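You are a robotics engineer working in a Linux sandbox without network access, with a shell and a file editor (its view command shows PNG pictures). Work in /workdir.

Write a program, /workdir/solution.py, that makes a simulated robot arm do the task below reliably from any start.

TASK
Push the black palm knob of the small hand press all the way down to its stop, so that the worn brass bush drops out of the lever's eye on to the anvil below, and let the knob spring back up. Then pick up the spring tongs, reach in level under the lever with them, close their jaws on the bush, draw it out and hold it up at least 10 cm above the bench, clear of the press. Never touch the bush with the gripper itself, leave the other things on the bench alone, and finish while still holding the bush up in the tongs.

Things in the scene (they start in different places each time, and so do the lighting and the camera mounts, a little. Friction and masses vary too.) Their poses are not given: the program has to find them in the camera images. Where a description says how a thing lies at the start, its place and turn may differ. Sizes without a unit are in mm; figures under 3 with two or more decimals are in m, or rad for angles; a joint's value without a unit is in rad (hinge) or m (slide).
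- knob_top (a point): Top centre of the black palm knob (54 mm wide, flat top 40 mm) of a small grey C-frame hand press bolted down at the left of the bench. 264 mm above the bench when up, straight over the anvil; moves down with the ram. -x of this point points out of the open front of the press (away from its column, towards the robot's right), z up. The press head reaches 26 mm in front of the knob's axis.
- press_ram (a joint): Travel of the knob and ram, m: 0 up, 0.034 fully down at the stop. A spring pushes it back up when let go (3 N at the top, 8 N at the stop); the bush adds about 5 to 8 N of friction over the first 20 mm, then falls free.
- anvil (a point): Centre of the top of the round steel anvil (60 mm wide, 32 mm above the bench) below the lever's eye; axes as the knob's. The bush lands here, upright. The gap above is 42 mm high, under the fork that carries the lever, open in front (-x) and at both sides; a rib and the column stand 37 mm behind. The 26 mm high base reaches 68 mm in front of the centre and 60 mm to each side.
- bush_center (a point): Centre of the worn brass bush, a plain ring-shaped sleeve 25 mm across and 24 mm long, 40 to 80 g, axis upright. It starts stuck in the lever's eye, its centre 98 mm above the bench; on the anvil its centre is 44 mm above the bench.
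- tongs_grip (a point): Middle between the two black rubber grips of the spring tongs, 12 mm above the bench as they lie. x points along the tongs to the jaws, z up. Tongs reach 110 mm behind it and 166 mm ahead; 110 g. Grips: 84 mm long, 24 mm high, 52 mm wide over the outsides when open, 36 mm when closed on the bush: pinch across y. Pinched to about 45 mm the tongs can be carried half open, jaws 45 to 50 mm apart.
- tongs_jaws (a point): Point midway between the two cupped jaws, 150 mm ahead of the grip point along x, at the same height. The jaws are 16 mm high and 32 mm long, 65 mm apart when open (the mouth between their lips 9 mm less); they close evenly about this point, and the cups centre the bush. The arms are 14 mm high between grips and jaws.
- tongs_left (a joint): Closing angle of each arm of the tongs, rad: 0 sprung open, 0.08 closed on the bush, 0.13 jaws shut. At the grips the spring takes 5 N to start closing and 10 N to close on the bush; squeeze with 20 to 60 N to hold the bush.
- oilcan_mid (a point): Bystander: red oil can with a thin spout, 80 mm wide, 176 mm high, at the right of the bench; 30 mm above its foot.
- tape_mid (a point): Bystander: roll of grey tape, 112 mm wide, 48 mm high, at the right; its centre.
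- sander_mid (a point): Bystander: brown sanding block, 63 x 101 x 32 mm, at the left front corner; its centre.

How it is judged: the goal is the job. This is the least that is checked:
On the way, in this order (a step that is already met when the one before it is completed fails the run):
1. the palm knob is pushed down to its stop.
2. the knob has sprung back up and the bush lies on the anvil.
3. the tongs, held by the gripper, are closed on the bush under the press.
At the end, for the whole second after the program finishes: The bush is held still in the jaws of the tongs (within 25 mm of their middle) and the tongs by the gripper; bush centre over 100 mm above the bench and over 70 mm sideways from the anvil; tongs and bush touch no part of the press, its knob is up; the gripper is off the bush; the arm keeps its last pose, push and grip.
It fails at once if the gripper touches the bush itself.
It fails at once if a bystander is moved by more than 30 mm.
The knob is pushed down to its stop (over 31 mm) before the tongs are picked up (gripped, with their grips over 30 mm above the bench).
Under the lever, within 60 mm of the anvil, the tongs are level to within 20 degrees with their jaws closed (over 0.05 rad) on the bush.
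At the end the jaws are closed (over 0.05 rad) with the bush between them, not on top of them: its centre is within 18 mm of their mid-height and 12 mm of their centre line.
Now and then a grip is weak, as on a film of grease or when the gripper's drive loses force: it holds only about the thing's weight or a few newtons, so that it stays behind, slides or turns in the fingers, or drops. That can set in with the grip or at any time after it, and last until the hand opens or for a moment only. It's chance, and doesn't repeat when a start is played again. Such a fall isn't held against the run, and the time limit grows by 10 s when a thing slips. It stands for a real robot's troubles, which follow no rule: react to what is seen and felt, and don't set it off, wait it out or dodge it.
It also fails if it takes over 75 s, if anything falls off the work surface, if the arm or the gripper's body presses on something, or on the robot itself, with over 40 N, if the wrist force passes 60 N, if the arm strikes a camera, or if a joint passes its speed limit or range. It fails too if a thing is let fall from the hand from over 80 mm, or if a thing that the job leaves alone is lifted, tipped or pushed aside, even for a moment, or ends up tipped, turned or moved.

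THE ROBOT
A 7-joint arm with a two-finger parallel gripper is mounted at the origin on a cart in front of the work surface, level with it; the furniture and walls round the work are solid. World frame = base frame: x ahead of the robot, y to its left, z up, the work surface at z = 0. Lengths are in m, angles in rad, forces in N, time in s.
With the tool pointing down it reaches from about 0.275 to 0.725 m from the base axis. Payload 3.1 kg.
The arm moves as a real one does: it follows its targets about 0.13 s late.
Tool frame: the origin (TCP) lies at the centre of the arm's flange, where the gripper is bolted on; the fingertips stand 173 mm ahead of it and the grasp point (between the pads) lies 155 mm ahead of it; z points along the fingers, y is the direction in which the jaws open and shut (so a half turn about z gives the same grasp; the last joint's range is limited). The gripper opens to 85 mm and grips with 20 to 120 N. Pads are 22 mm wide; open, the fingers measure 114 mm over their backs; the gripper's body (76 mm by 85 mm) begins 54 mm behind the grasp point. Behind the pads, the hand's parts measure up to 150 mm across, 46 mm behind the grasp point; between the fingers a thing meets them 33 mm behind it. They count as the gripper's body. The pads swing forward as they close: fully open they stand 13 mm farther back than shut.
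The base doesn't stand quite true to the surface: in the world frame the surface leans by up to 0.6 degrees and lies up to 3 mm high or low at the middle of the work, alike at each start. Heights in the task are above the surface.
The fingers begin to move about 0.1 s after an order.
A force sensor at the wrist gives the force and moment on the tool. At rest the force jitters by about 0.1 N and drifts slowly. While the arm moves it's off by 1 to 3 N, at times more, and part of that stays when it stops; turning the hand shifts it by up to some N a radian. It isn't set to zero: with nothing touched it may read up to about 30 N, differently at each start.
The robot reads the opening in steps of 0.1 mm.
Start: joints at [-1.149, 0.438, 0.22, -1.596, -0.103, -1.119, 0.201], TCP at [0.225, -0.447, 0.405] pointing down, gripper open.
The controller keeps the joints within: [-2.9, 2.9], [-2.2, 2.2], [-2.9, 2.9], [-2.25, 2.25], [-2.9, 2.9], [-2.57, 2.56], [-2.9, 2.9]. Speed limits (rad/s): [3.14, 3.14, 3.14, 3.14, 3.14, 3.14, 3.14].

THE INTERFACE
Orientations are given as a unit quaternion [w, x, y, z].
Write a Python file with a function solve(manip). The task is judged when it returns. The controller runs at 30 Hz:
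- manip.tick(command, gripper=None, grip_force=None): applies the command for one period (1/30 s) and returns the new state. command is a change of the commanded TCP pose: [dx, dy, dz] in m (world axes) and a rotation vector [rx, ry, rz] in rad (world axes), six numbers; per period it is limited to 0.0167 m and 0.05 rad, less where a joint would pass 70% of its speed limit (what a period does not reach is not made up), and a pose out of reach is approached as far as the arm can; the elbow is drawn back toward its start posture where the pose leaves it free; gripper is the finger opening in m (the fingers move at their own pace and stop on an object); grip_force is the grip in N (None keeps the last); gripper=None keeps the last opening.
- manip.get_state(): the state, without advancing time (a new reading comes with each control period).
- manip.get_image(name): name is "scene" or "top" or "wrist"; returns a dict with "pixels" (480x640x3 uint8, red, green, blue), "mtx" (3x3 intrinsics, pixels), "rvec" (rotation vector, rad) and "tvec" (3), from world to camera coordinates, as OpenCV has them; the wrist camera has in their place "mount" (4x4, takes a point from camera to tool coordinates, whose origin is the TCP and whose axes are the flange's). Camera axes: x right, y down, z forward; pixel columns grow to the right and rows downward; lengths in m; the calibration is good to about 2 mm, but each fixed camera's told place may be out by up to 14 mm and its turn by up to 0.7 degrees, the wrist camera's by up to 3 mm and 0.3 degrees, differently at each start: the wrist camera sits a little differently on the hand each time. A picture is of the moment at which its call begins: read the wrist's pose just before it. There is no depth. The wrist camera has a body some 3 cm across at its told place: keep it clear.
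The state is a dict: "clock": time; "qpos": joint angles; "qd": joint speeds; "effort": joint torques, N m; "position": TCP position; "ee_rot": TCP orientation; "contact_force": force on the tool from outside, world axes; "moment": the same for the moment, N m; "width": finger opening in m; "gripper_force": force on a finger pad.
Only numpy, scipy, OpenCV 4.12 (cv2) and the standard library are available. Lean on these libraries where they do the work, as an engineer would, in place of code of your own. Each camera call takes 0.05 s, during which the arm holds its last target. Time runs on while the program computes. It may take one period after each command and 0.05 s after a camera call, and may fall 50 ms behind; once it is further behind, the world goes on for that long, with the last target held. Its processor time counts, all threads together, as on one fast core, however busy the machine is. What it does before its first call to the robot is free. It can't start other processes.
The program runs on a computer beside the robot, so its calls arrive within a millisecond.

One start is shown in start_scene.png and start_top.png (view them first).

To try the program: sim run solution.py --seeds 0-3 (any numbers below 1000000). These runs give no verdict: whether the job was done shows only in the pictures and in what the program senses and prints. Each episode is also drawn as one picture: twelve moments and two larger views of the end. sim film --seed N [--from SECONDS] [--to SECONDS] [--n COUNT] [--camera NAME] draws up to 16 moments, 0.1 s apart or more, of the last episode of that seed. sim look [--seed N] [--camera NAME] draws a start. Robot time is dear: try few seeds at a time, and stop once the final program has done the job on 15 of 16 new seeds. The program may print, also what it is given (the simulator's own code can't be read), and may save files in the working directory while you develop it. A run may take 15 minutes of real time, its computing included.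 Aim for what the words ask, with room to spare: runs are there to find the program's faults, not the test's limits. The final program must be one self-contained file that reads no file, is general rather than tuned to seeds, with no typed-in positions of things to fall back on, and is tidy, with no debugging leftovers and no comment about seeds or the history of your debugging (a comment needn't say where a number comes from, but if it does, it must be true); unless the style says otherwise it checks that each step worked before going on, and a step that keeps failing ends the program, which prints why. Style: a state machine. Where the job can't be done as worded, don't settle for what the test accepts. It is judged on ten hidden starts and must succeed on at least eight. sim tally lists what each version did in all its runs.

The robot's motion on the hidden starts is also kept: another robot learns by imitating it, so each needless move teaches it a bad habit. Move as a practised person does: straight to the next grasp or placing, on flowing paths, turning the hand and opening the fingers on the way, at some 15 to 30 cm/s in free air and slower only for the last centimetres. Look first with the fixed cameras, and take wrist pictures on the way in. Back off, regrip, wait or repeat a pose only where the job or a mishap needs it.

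View /workdir/start_scene.png

View /workdir/start_top.png

```bash
cd /workdir; ls -la; sim --help; sim run --help; sim look --help; sim film --help; python -V; nproc
```

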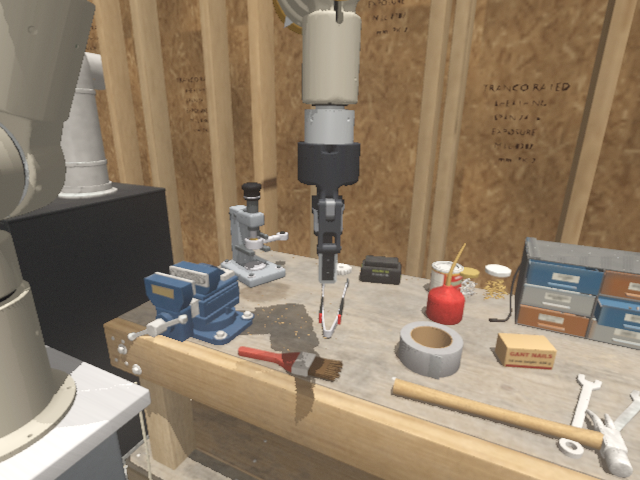

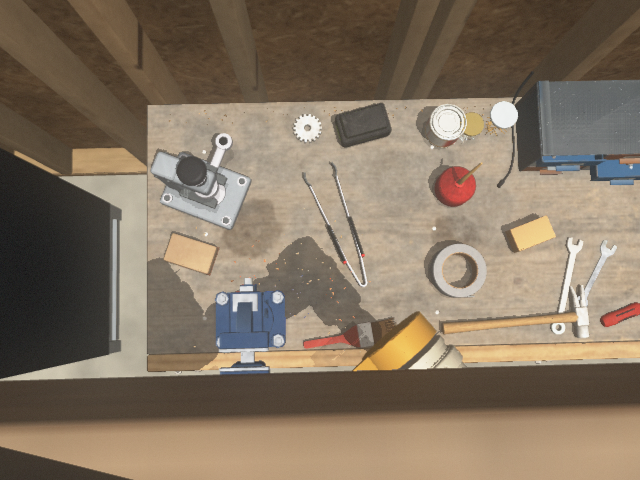

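```text
total 864
drwxr-xr-x  3 agent agent   4096 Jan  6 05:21 .
drwxr-xr-x 23 root  root    4096 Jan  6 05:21 ..
drwxr-xr-x  2 agent agent   4096 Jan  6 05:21 pics
-rw-r--r--  1 agent agent 422842 Jan  1  1970 start_scene.png
-rw-r--r--  1 agent agent 444145 Jan  1  1970 start_top.png
usage: sim [-h] {run,look,film,tally} ...

positional arguments:
  {run,look,film,tally}

options:
  -h, --help            show this help message and exit
usage: sim run [-h] [--seeds SEEDS] [--film] program

positional arguments:
  program

options:
  -h, --help     show this help message and exit
  --seeds SEEDS
  --film
usage: sim look [-h] [--seed SEED] [--camera CAMERA]

options:
  -h, --help       show this help message and exit
  --seed SEED
  --camera CAMERA
usage: sim film [-h] [--seed SEED] [--from START] [--to STOP] [--n N]
                [--camera CAMERA]

options:
  -h, --help       show this help message and exit
  --seed SEED
  --from START
  --to STOP
  --n N
  --camera CAMERA
Python 3.13.15
4
```

```bash
cd /workdir; for s in 1 2; do sim look --seed $s --camera top; done; sim look --seed 1 --camera wrist; sim look --seed 3; ls pics; sim tally
```

```text
picture: /workdir/pics/look_1.png
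picture: /workdir/pics/look_2.png
picture: /workdir/pics/look_3.png
picture: /workdir/pics/look_4.png
look_1.png
look_2.png
look_3.png
look_4.png
no runs yet
```

View /workdir/pics/look_1.png

View /workdir/pics/look_2.png

View /workdir/pics/look_3.png

View /workdir/pics/look_4.png

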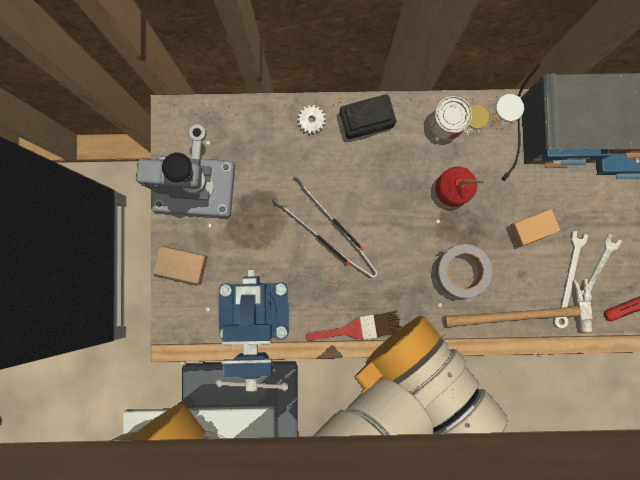

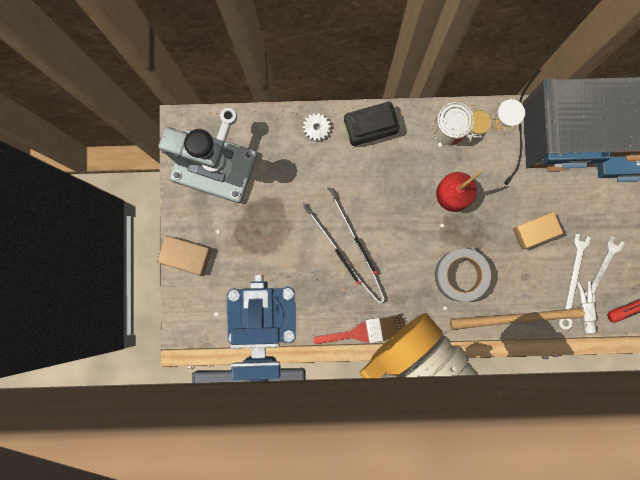

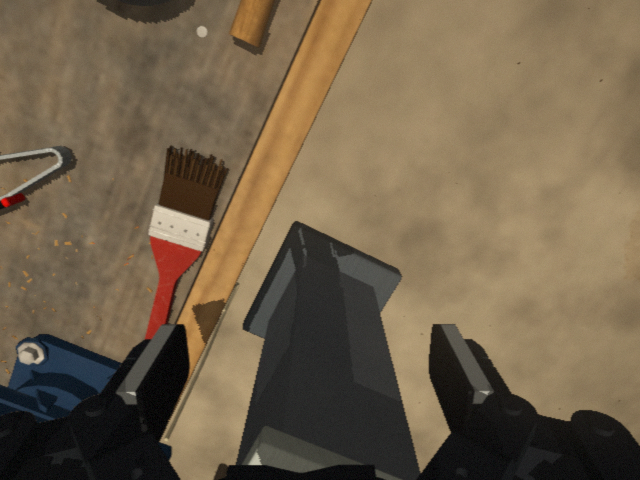

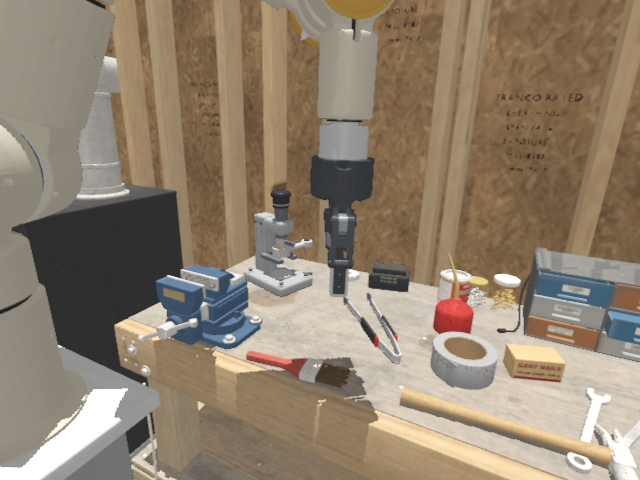

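```bash
cd /workdir; mkdir -p dev data; cat > dev/snap.py <<'E'
import pickle, os, numpy as np
def solve(manip):
    d={'state':manip.get_state()}
    for n in ('top','scene','wrist'): d[n]=manip.get_image(n)
    k=len([f for f in os.listdir('/workdir/data') if f.startswith('snap')])
    import time
    fn='/workdir/data/snap_%d.pkl'%(int(d['top']['pixels'].sum())%100000)
    pickle.dump(d,open(fn,'wb'))
    print(fn)
    np.set_printoptions(precision=4,suppress=True)
    print(d['state'])
    for n in ('top','scene','wrist'): print(n,{k:v for k,v in d[n].items() if k!='pixels'})
E
sim run dev/snap.py --seeds 0-5; ls data
```

```text
seed 0: ran (1.45 s)
  peaks (forces smoothed over 0.04 s; joint_speed as a share of its limit): {'wrist_N': 0.23, 'joint_speed': 0.0}
  printed:
    /workdir/data/snap_3705.pkl
    {'clock': 0.0, 'qpos': array([-1.1487,  0.438 ,  0.2205, -1.6017, -0.1017, -1.1194,  0.2013]), 'qd': array([-0.0054, -0.0017, -0.0048, -0.0006, -0.0002,  0.0031,  0.0005]), 'effort': array([  0.1446, -87.856 ,  -3.0651,  20.9191,  -1.8385,  -0.0168,
             0.0087]), 'position': array([ 0.2241, -0.4448,  0.4028]), 'ee_rot': array([-0.0018,  0.8514, -0.5245, -0.0025]), 'contact_force': array([  3.8759,   7.536 , -12.6283]), 'moment': array([ 0.2305, -0.0154,  0.0601]), 'gripper_force': 0.0, 'width': 0.085408}
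    top {'mtx': array([[687.8828,   0.    , 329.3116],
           [  0.    , 687.8828, 235.6537],
           [  0.    ,   0.    ,   1.    ]]), 'rvec': array([ 2.1744, -2.1805,  0.1021]), 'tvec': array([-0.2565,  0.5469,  1.4379])}
    scene {'mtx': array([[377.2715,   0.    , 314.0447],
           [  0.    , 377.2715, 243.7738],
           [  0.    ,   0.    ,   1.    ]]), 'rvec': array([ 1.6436, -1.0744,  0.7256]), 'tvec': array([-0.4758,  0.285 ,  0.5793])}
    wrist {'mtx': array([[424.3185,   0.    , 320.0794],
           [  0.    , 424.3185, 235.4517],
           [  0.    ,   0.    ,   1.    ]]), 'mount': array([[-0.0002, -0.9452, -0.3264,  0.0846],
           [ 1.    , -0.0001, -0.0002,  0.0016],
           [ 0.0001, -0.3264,  0.9452,  0.0309],
           [ 0.    ,  0.    ,  0.    ,  1.    ]])}
seed 1: ran (1.45 s)
  peaks (forces smoothed over 0.04 s; joint_speed as a share of its limit): {'wrist_N': 0.23, 'joint_speed': 0.0}
  printed:
    /workdir/data/snap_87369.pkl
    {'clock': 0.0, 'qpos': array([-1.1487,  0.438 ,  0.2205, -1.6017, -0.1017, -1.1194,  0.2013]), 'qd': array([-0.0051, -0.001 , -0.0012,  0.001 ,  0.    ,  0.0016,  0.001 ]), 'effort': array([  0.1459, -87.8466,  -3.0606,  20.9302,  -1.8302,  -0.0132,
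             0.0085]), 'position': array([ 0.2241, -0.4448,  0.4028]), 'ee_rot': array([-0.0018,  0.8514, -0.5245, -0.0025]), 'contact_force': array([ 1.1461, -7.1227, -3.2547]), 'moment': array([ 0.0188, -0.0026, -0.0002]), 'gripper_force': 0.0, 'width': 0.085408}
    top {'mtx': array([[687.8828,   0.    , 329.3116],
           [  0.    , 687.8828, 235.6537],
           [  0.    ,   0.    ,   1.    ]]), 'rvec': array([ 2.1688, -2.2102,  0.0758]), 'tvec': array([-0.2561,  0.5057,  1.4405])}
    scene {'mtx': array([[377.2715,   0.    , 314.0447],
           [  0.    , 377.2715, 243.7738],
           [  0.    ,   0.    ,   1.    ]]), 'rvec': array([ 1.6637, -1.0457,  0.7443]), 'tvec': array([-0.4727,  0.274 ,  0.5537])}
    wrist {'mtx': array([[424.3185,   0.    , 320.0794],
           [  0.    , 424.3185, 235.4517],
           [  0.    ,   0.    ,   1.    ]]), 'mount': array([[-0.0002, -0.9452, -0.3264,  0.0846],
           [ 1.    , -0.0001, -0.0002,  0.0016],
           [ 0.0001, -0.3264,  0.9452,  0.0309],
           [ 0.    ,  0.    ,  0.    ,  1.    ]])}
seed 2: ran (1.45 s)
  peaks (forces smoothed over 0.04 s; joint_speed as a share of its limit): {'wrist_N': 0.23, 'joint_speed': 0.0}
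  printed:
    /workdir/data/snap_31593.pkl
    {'clock': 0.0, 'qpos': array([-1.1487,  0.438 ,  0.2205, -1.6017, -0.1017, -1.1194,  0.2013]), 'qd': array([-0.0024, -0.0003, -0.0021, -0.002 , -0.0002,  0.0007,  0.0004]), 'effort': array([  0.1444, -87.8552,  -3.0746,  20.919 ,  -1.8359,  -0.0161,
            -0.0015]), 'position': array([ 0.2241, -0.4448,  0.4028]), 'ee_rot': array([-0.0018,  0.8514, -0.5245, -0.0025]), 'contact_force': array([ -0.289 ,  -2.7649, -10.8209]), 'moment': array([ 0.0832, -0.1532,  0.0359]), 'gripper_force': 0.0, 'width': 0.085408}
    top {'mtx': array([[687.8828,   0.    , 329.3116],
           [  0.    , 687.8828, 235.6537],
           [  0.    ,   0.    ,   1.    ]]), 'rvec': array([ 2.1397, -2.2067,  0.0947]), 'tvec': array([-0.2513,  0.5414,  1.4676])}
    scene {'mtx': array([[377.2715,   0.    , 314.0447],
           [  0.    , 377.2715, 243.7738],
           [  0.    ,   0.    ,   1.    ]]), 'rvec': array([ 1.6722, -1.0523,  0.7463]), 'tvec': array([-0.4774,  0.2633,  0.5847])}
    wrist {'mtx': array([[424.3185,   0.    , 320.0794],
           [  0.    , 424.3185, 235.4517],
           [  0.    ,   0.    ,   1.    ]]), 'mount': array([[-0.0002, -0.9452, -0.3264,  0.0846],
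           [ 1.    , -0.0001, -0.0002,  0.0016],
           [ 0.0001, -0.3264,  0.9452,  0.0309],
           [ 0.    ,  0.    ,  0.    ,  1.    ]])}
seed 3: ran (1.45 s)
  peaks (forces smoothed over 0.04 s; joint_speed as a share of its limit): {'wrist_N': 0.23, 'joint_speed': 0.0}
  printed:
    /workdir/data/snap_15406.pkl
    {'clock': 0.0, 'qpos': array([-1.1487,  0.438 ,  0.2205, -1.6017, -0.1017, -1.1194,  0.2013]), 'qd': array([-0.0033,  0.0001, -0.0036, -0.0015, -0.0011, -0.0009,  0.0002]), 'effort': array([  0.1539, -87.8512,  -3.0697,  20.9105,  -1.8362,  -0.0107,
             0.0105]), 'position': array([ 0.2241, -0.4448,  0.4028]), 'ee_rot': array([-0.0018,  0.8514, -0.5245, -0.0025]), 'contact_force': array([ 3.5383, -0.048 ,  0.2645]), 'moment': array([-0.0045, -0.0484,  0.0242]), 'gripper_force': 0.0, 'width': 0.085408}
    top {'mtx': array([[687.8828,   0.    , 329.3116],
           [  0.    , 687.8828, 235.6537],
           [  0.    ,   0.    ,   1.    ]]), 'rvec': array([ 2.1729, -2.1992,  0.0847]), 'tvec': array([-0.2714,  0.5248,  1.4669])}
    scene {'mtx': array([[377.2715,   0.    , 314.0447],
           [  0.    , 377.2715, 243.7738],
           [  0.    ,   0.    ,   1.    ]]), 'rvec': array([ 1.6952, -1.0001,  0.7552]), 'tvec': array([-0.4681,  0.2592,  0.5788])}
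    wrist {'mtx': array([[424.3185,   0.    , 320.0794],
           [  0.    , 424.3185, 235.4517],
           [  0.    ,   0.    ,   1.    ]]), 'mount': array([[-0.0002, -0.9452, -0.3264,  0.0846],
           [ 1.    , -0.0001, -0.0002,  0.0016],
           [ 0.0001, -0.3264,  0.9452,  0.0309],
           [ 0.    ,  0.    ,  0.    ,  1.    ]])}
seed 4: ran (1.45 s)
  peaks (forces smoothed over 0.04 s; joint_speed as a share of its limit): {'wrist_N': 0.23, 'joint_speed': 0.0}
  printed:
    /workdir/data/snap_76978.pkl
    {'clock': 0.0, 'qpos': array([-1.1487,  0.438 ,  0.2205, -1.6017, -0.1017, -1.1194,  0.2013]), 'qd': array([-0.0041, -0.0018, -0.0041, -0.0002, -0.0004, -0.0002,  0.0002]), 'effort': array([  0.1478, -87.8628,  -3.0731,  20.9207,  -1.8404,  -0.0038,
            -0.0037]), 'position': array([ 0.2241, -0.4448,  0.4028]), 'ee_rot': array([-0.0018,  0.8514, -0.5245, -0.0025]), 'contact_force': array([-8.7678, -0.7026, -2.6698]), 'moment': array([-0.029 ,  0.2335,  0.0629]), 'gripper_force': 0.0, 'width': 0.085408}
    top {'mtx': array([[687.8828,   0.    , 329.3116],
           [  0.    , 687.8828, 235.6537],
           [  0.    ,   0.    ,   1.    ]]), 'rvec': array([ 2.1371, -2.2193,  0.1102]), 'tvec': array([-0.2576,  0.5513,  1.4179])}
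    scene {'mtx': array([[377.2715,   0.    , 314.0447],
           [  0.    , 377.2715, 243.7738],
           [  0.    ,   0.    ,   1.    ]]), 'rvec': array([ 1.699 , -1.0721,  0.7445]), 'tvec': array([-0.4718,  0.2738,  0.5722])}
    wrist {'mtx': array([[424.3185,   0.    , 320.0794],
           [  0.    , 424.3185, 235.4517],
           [  0.    ,   0.    ,   1.    ]]), 'mount': array([[-0.0002, -0.9452, -0.3264,  0.0846],
           [ 1.    , -0.0001, -0.0002,  0.0016],
           [ 0.0001, -0.3264,  0.9452,  0.0309],
           [ 0.    ,  0.    ,  0.    ,  1.    ]])}
seed 5: ran (1.45 s)
  peaks (forces smoothed over 0.04 s; joint_speed as a share of its limit): {'wrist_N': 0.23, 'joint_speed': 0.0}
  printed:
    /workdir/data/snap_64138.pkl
    {'clock': 0.0, 'qpos': array([-1.1487,  0.438 ,  0.2205, -1.6017, -0.1017, -1.1194,  0.2013]), 'qd': array([-0.0044, -0.0026, -0.0027, -0.0006, -0.0003, -0.0021, -0.0009]), 'effort': array([  0.1517, -87.8651,  -3.0646,  20.9061,  -1.8421,  -0.0185,
             0.0125]), 'position': array([ 0.2241, -0.4448,  0.4028]), 'ee_rot': array([-0.0018,  0.8514, -0.5245, -0.0025]), 'contact_force': array([ 1.7605, -8.877 , -1.7227]), 'moment': array([-0.6069, -0.0736, -0.2297]), 'gripper_force': 0.0, 'width': 0.085408}
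    top {'mtx': array([[687.8828,   0.    , 329.3116],
           [  0.    , 687.8828, 235.6537],
           [  0.    ,   0.    ,   1.    ]]), 'rvec': array([ 2.1459, -2.2002,  0.1149]), 'tvec': array([-0.2612,  0.5392,  1.4493])}
    scene {'mtx': array([[377.2715,   0.    , 314.0447],
           [  0.    , 377.2715, 243.7738],
           [  0.    ,   0.    ,   1.    ]]), 'rvec': array([ 1.6351, -1.0461,  0.7595]), 'tvec': array([-0.4619,  0.2931,  0.5449])}
    wrist {'mtx': array([[424.3185,   0.    , 320.0794],
           [  0.    , 424.3185, 235.4517],
           [  0.    ,   0.    ,   1.    ]]), 'mount': array([[-0.0002, -0.9452, -0.3264,  0.0846],
           [ 1.    , -0.0001, -0.0002,  0.0016],
           [ 0.0001, -0.3264,  0.9452,  0.0309],
           [ 0.    ,  0.    ,  0.    ,  1.    ]])}
6 run
snap_15406.pkl
snap_31593.pkl
snap_3705.pkl
snap_64138.pkl
snap_76978.pkl
snap_87369.pkl
```

```bash
cd /workdir; i=0; for n in 3705 87369 31593 15406 76978 64138; do mv data/snap_$n.pkl data/s$i.pkl; i=$((i+1)); done
cat > dev/v1.py <<'E'
import pickle,cv2,numpy as np
rows=[];rs=[]
for i in range(6):
    d=pickle.load(open(f'data/s{i}.pkl','rb'))
    for n in ('top','scene'):
        R=cv2.Rodrigues(d[n]['rvec'])[0];print(i,n,-R.T@d[n]['tvec'])
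    rows.append(cv2.resize(d['top']['pixels'][90:320,130:420,::-1],None,fx=2.2,fy=2.2,interpolation=cv2.INTER_CUBIC))
    rs.append(cv2.resize(d['scene']['pixels'][160:370,190:430,::-1],None,fx=2.6,fy=2.6,interpolation=cv2.INTER_CUBIC))
cv2.imwrite('pics/a.png',np.vstack([np.hstack(rows[:3]),np.hstack(rows[3:])]))
cv2.imwrite('pics/b.png',np.vstack([np.hstack(rs[:3]),np.hstack(rs[3:])]))
E
python dev/v1.py
```

View /workdir/pics/a.png

View /workdir/pics/b.png

```text
0 top [ 0.41517955 -0.25192385  1.48211814]
0 scene [-0.20517206 -0.64028246  0.43725426]
1 top [ 0.40499873 -0.25962477  1.471363  ]
1 scene [-0.1855696  -0.61957505  0.4320896 ]
2 top [ 0.39850407 -0.27086934  1.50924001]
2 scene [-0.21239668 -0.63413472  0.43793956]
3 top [ 0.41278384 -0.27081648  1.50238583]
3 scene [-0.20021275 -0.62063845  0.44267413]
4 top [ 0.40878918 -0.26259885  1.46445033]
4 scene [-0.19447298 -0.61220248  0.46093423]
5 top [ 0.38591037 -0.26377312  1.49694618]
5 scene [-0.19446418 -0.60757162  0.43503907]
```

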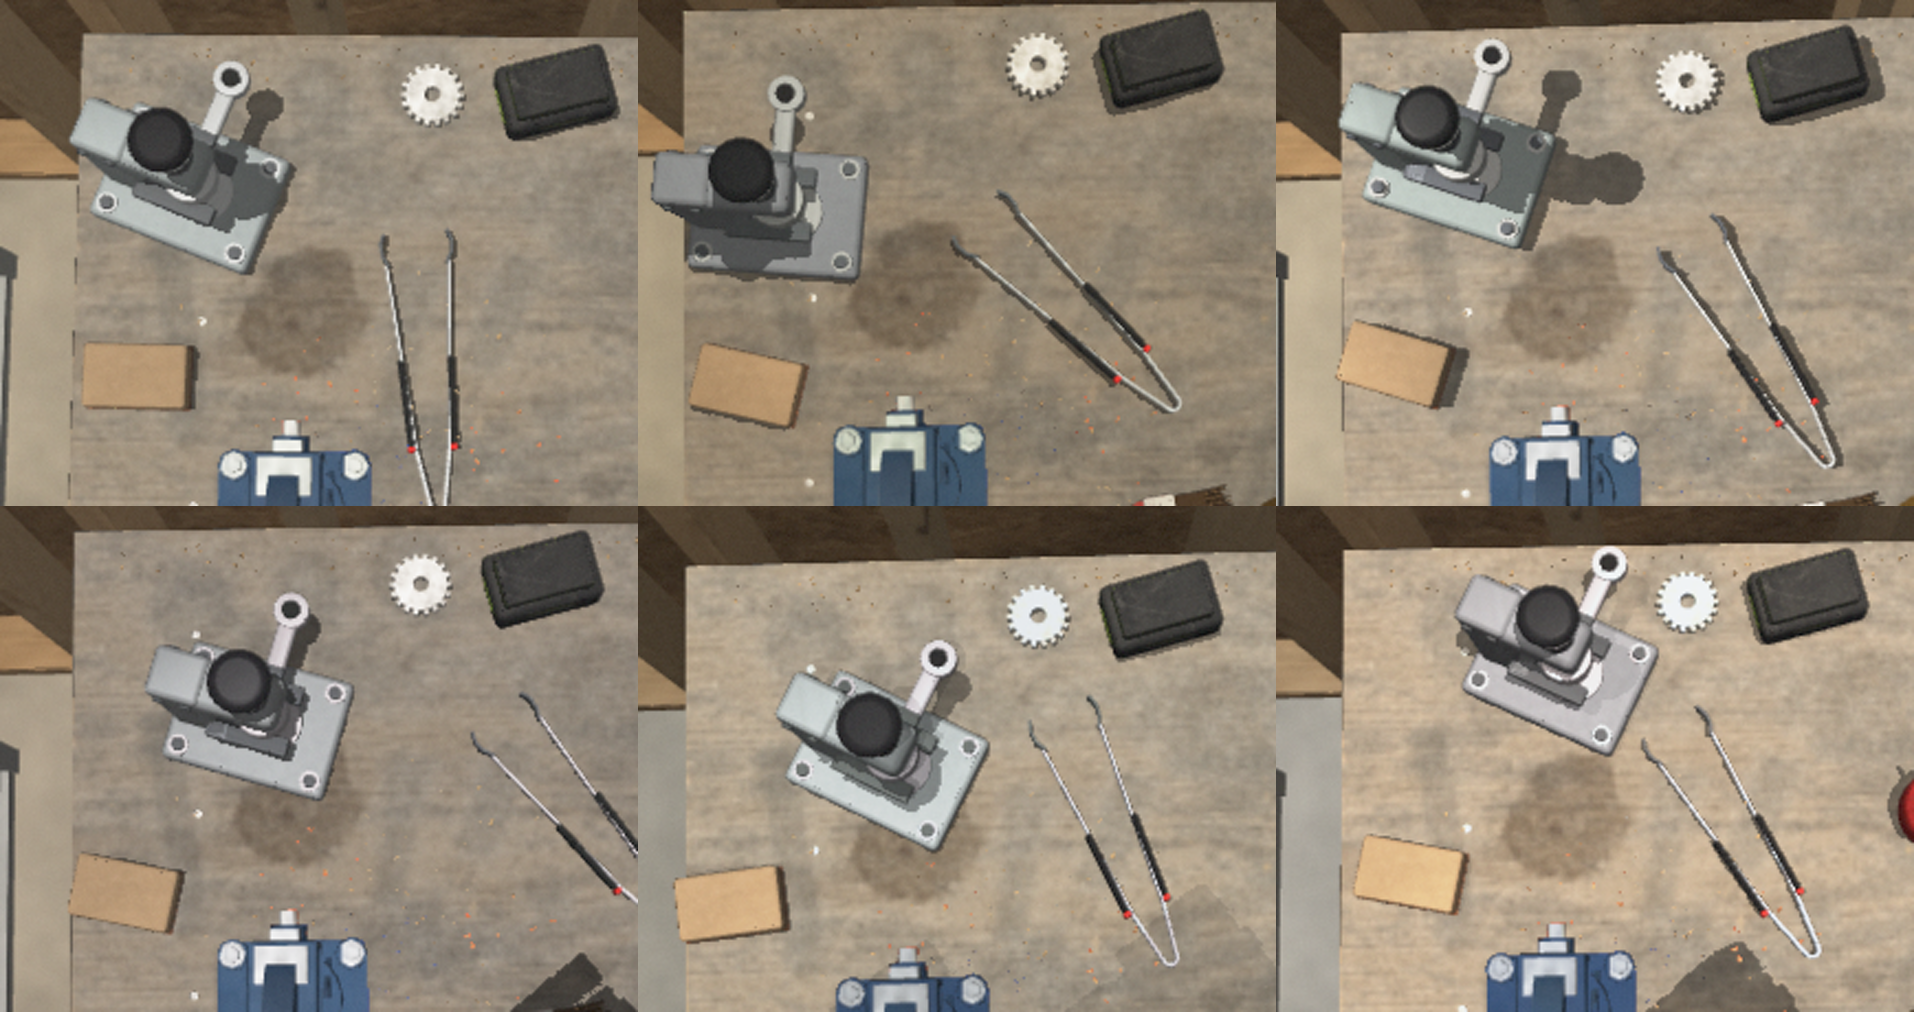

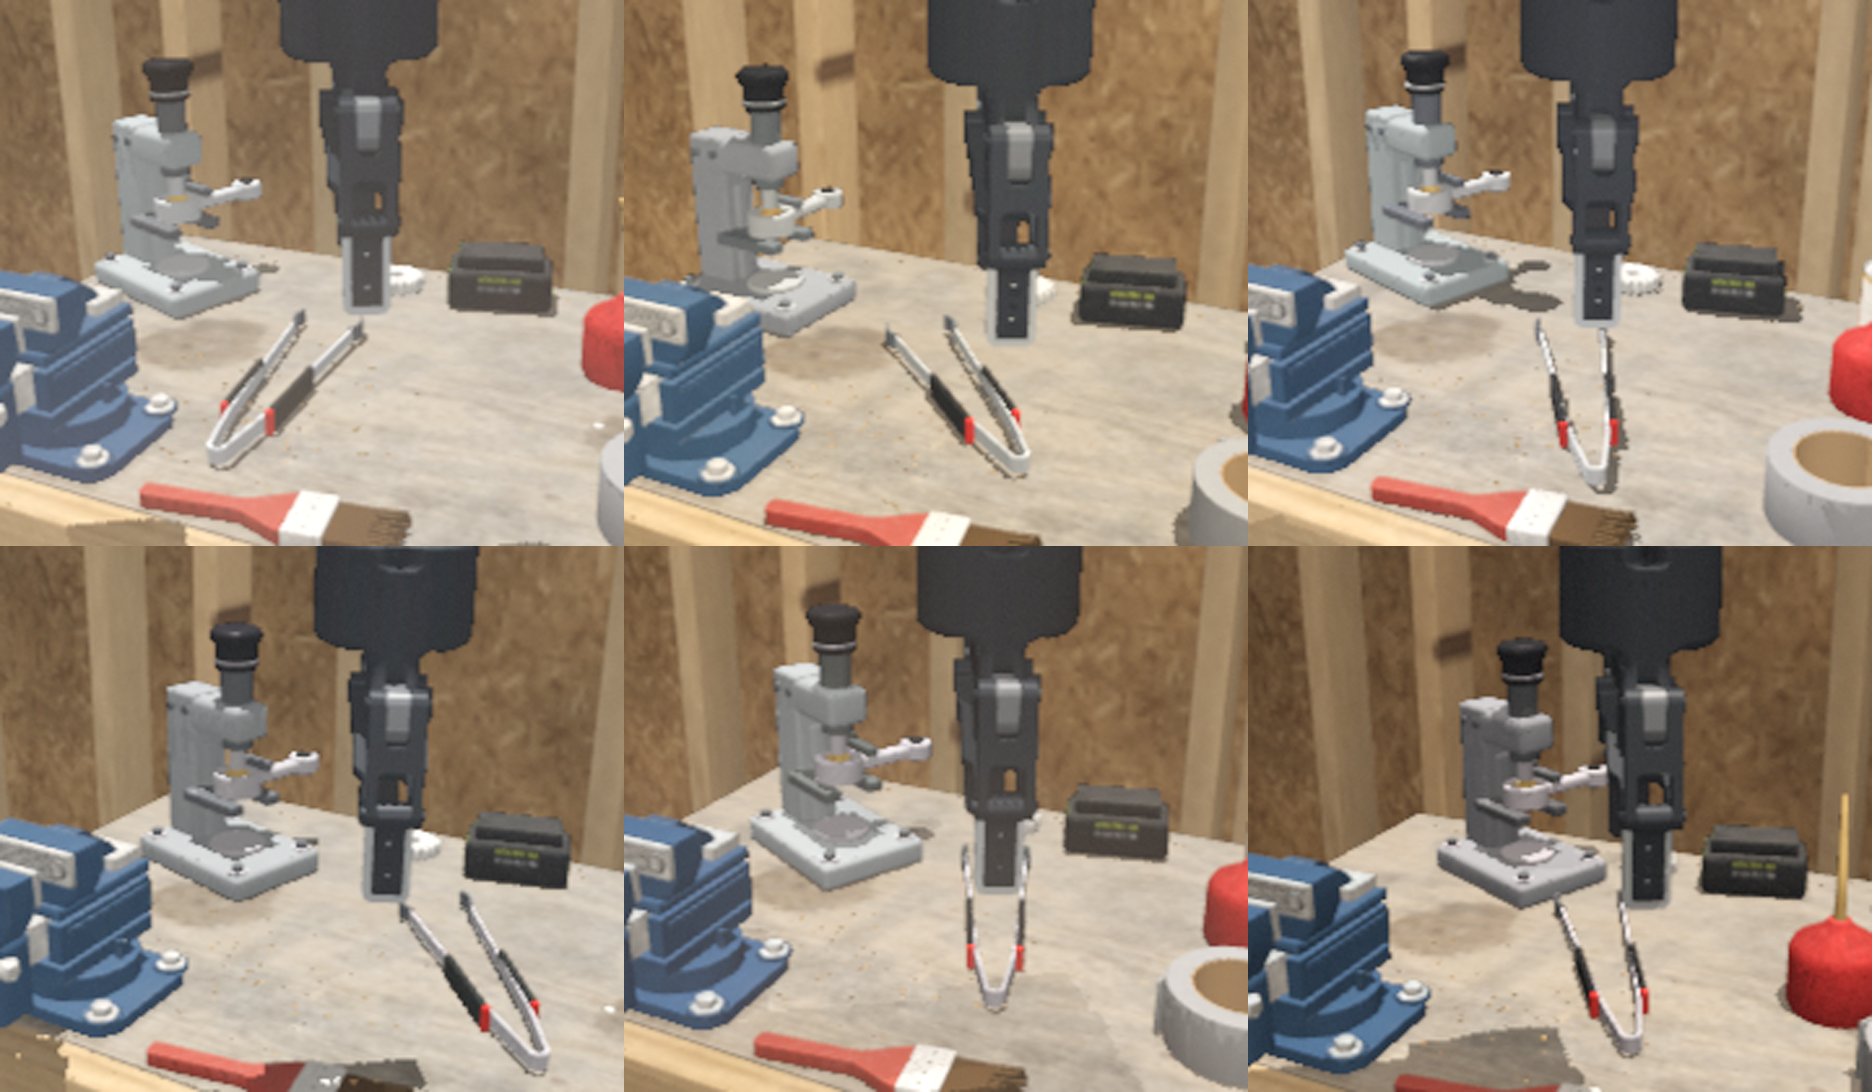

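```bash
cd /workdir; cat > dev/v2.py <<'E'
import pickle,cv2,numpy as np
def rect(im,z,x0,x1,y0,y1,s):
    R=cv2.Rodrigues(im['rvec'])[0];P=im['mtx']@np.c_[R,im['tvec']]
    A=np.array([[0,-s,x1],[-s,0,y1],[0,0,z],[0,0,1]])
    return cv2.warpPerspective(im['pixels'],P@A,(int((y1-y0)/s),int((x1-x0)/s)),flags=cv2.INTER_CUBIC|cv2.WARP_INVERSE_MAP)
out=[]
for i in range(6):
    d=pickle.load(open(f'data/s{i}.pkl','rb'))
    r=rect(d['top'],.26,.3,.8,-.3,.3,.002).max(2).astype(np.float32)
    yy,xx=np.mgrid[-20:21,-20:21];rr=np.hypot(xx,yy)*2
    k=((rr>29)&(rr<35))*1.;k/=k.sum();k2=(rr<25)*1.;k2/=k2.sum()
    L=np.log(r+5)
    s=cv2.filter2D(L,-1,k-k2)
    _,m,_,p=cv2.minMaxLoc(s);x,y=.8-p[1]*.002,.3-p[0]*.002
    print(i,m,x,y,r[p[1],p[0]])
    a=rect(d['top'],.028,x-.15,x+.15,y-.15,y+.15,.0005)
    cv2.drawMarker(a,(300,300),(255,0,0))
    out.append(a[...,::-1])
cv2.imwrite('pics/a.png',np.vstack([np.hstack(out[:3]),np.hstack(out[3:])]))
d=pickle.load(open(f'data/s0.pkl','rb'))
cv2.imwrite('pics/b.png',rect(d['top'],.0,.1,.85,-.8,.3,.001)[...,::-1])
E
python dev/v2.py
```

View /workdir/pics/a.png

View /workdir/pics/b.png

```text
0 0.8516135215759277 0.676 -0.030000000000000027 63.0
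1 0.9348080158233643 0.6120000000000001 0.0040000000000000036 47.0
2 0.7887597680091858 0.6920000000000001 -0.03200000000000003 72.0
3 0.6016870737075806 0.334 0.11199999999999999 27.0
4 0.8065111637115479 0.6080000000000001 -0.11200000000000004 64.0
5 0.8601415157318115 0.6880000000000001 -0.138 79.0
Traceback (most recent call last):
  File "/workdir/dev/v2.py", line 19, in <module>
    cv2.imwrite('pics/a.png',np.vstack([np.hstack(out[:3]),np.hstack(out[3:])]))
                                                           ~~~~~~~~~^^^^^^^^^
ValueError: all the input array dimensions except for the concatenation axis must match exactly, but along dimension 0, the array at index 0 has size 599 and the array at index 1 has size 600
```

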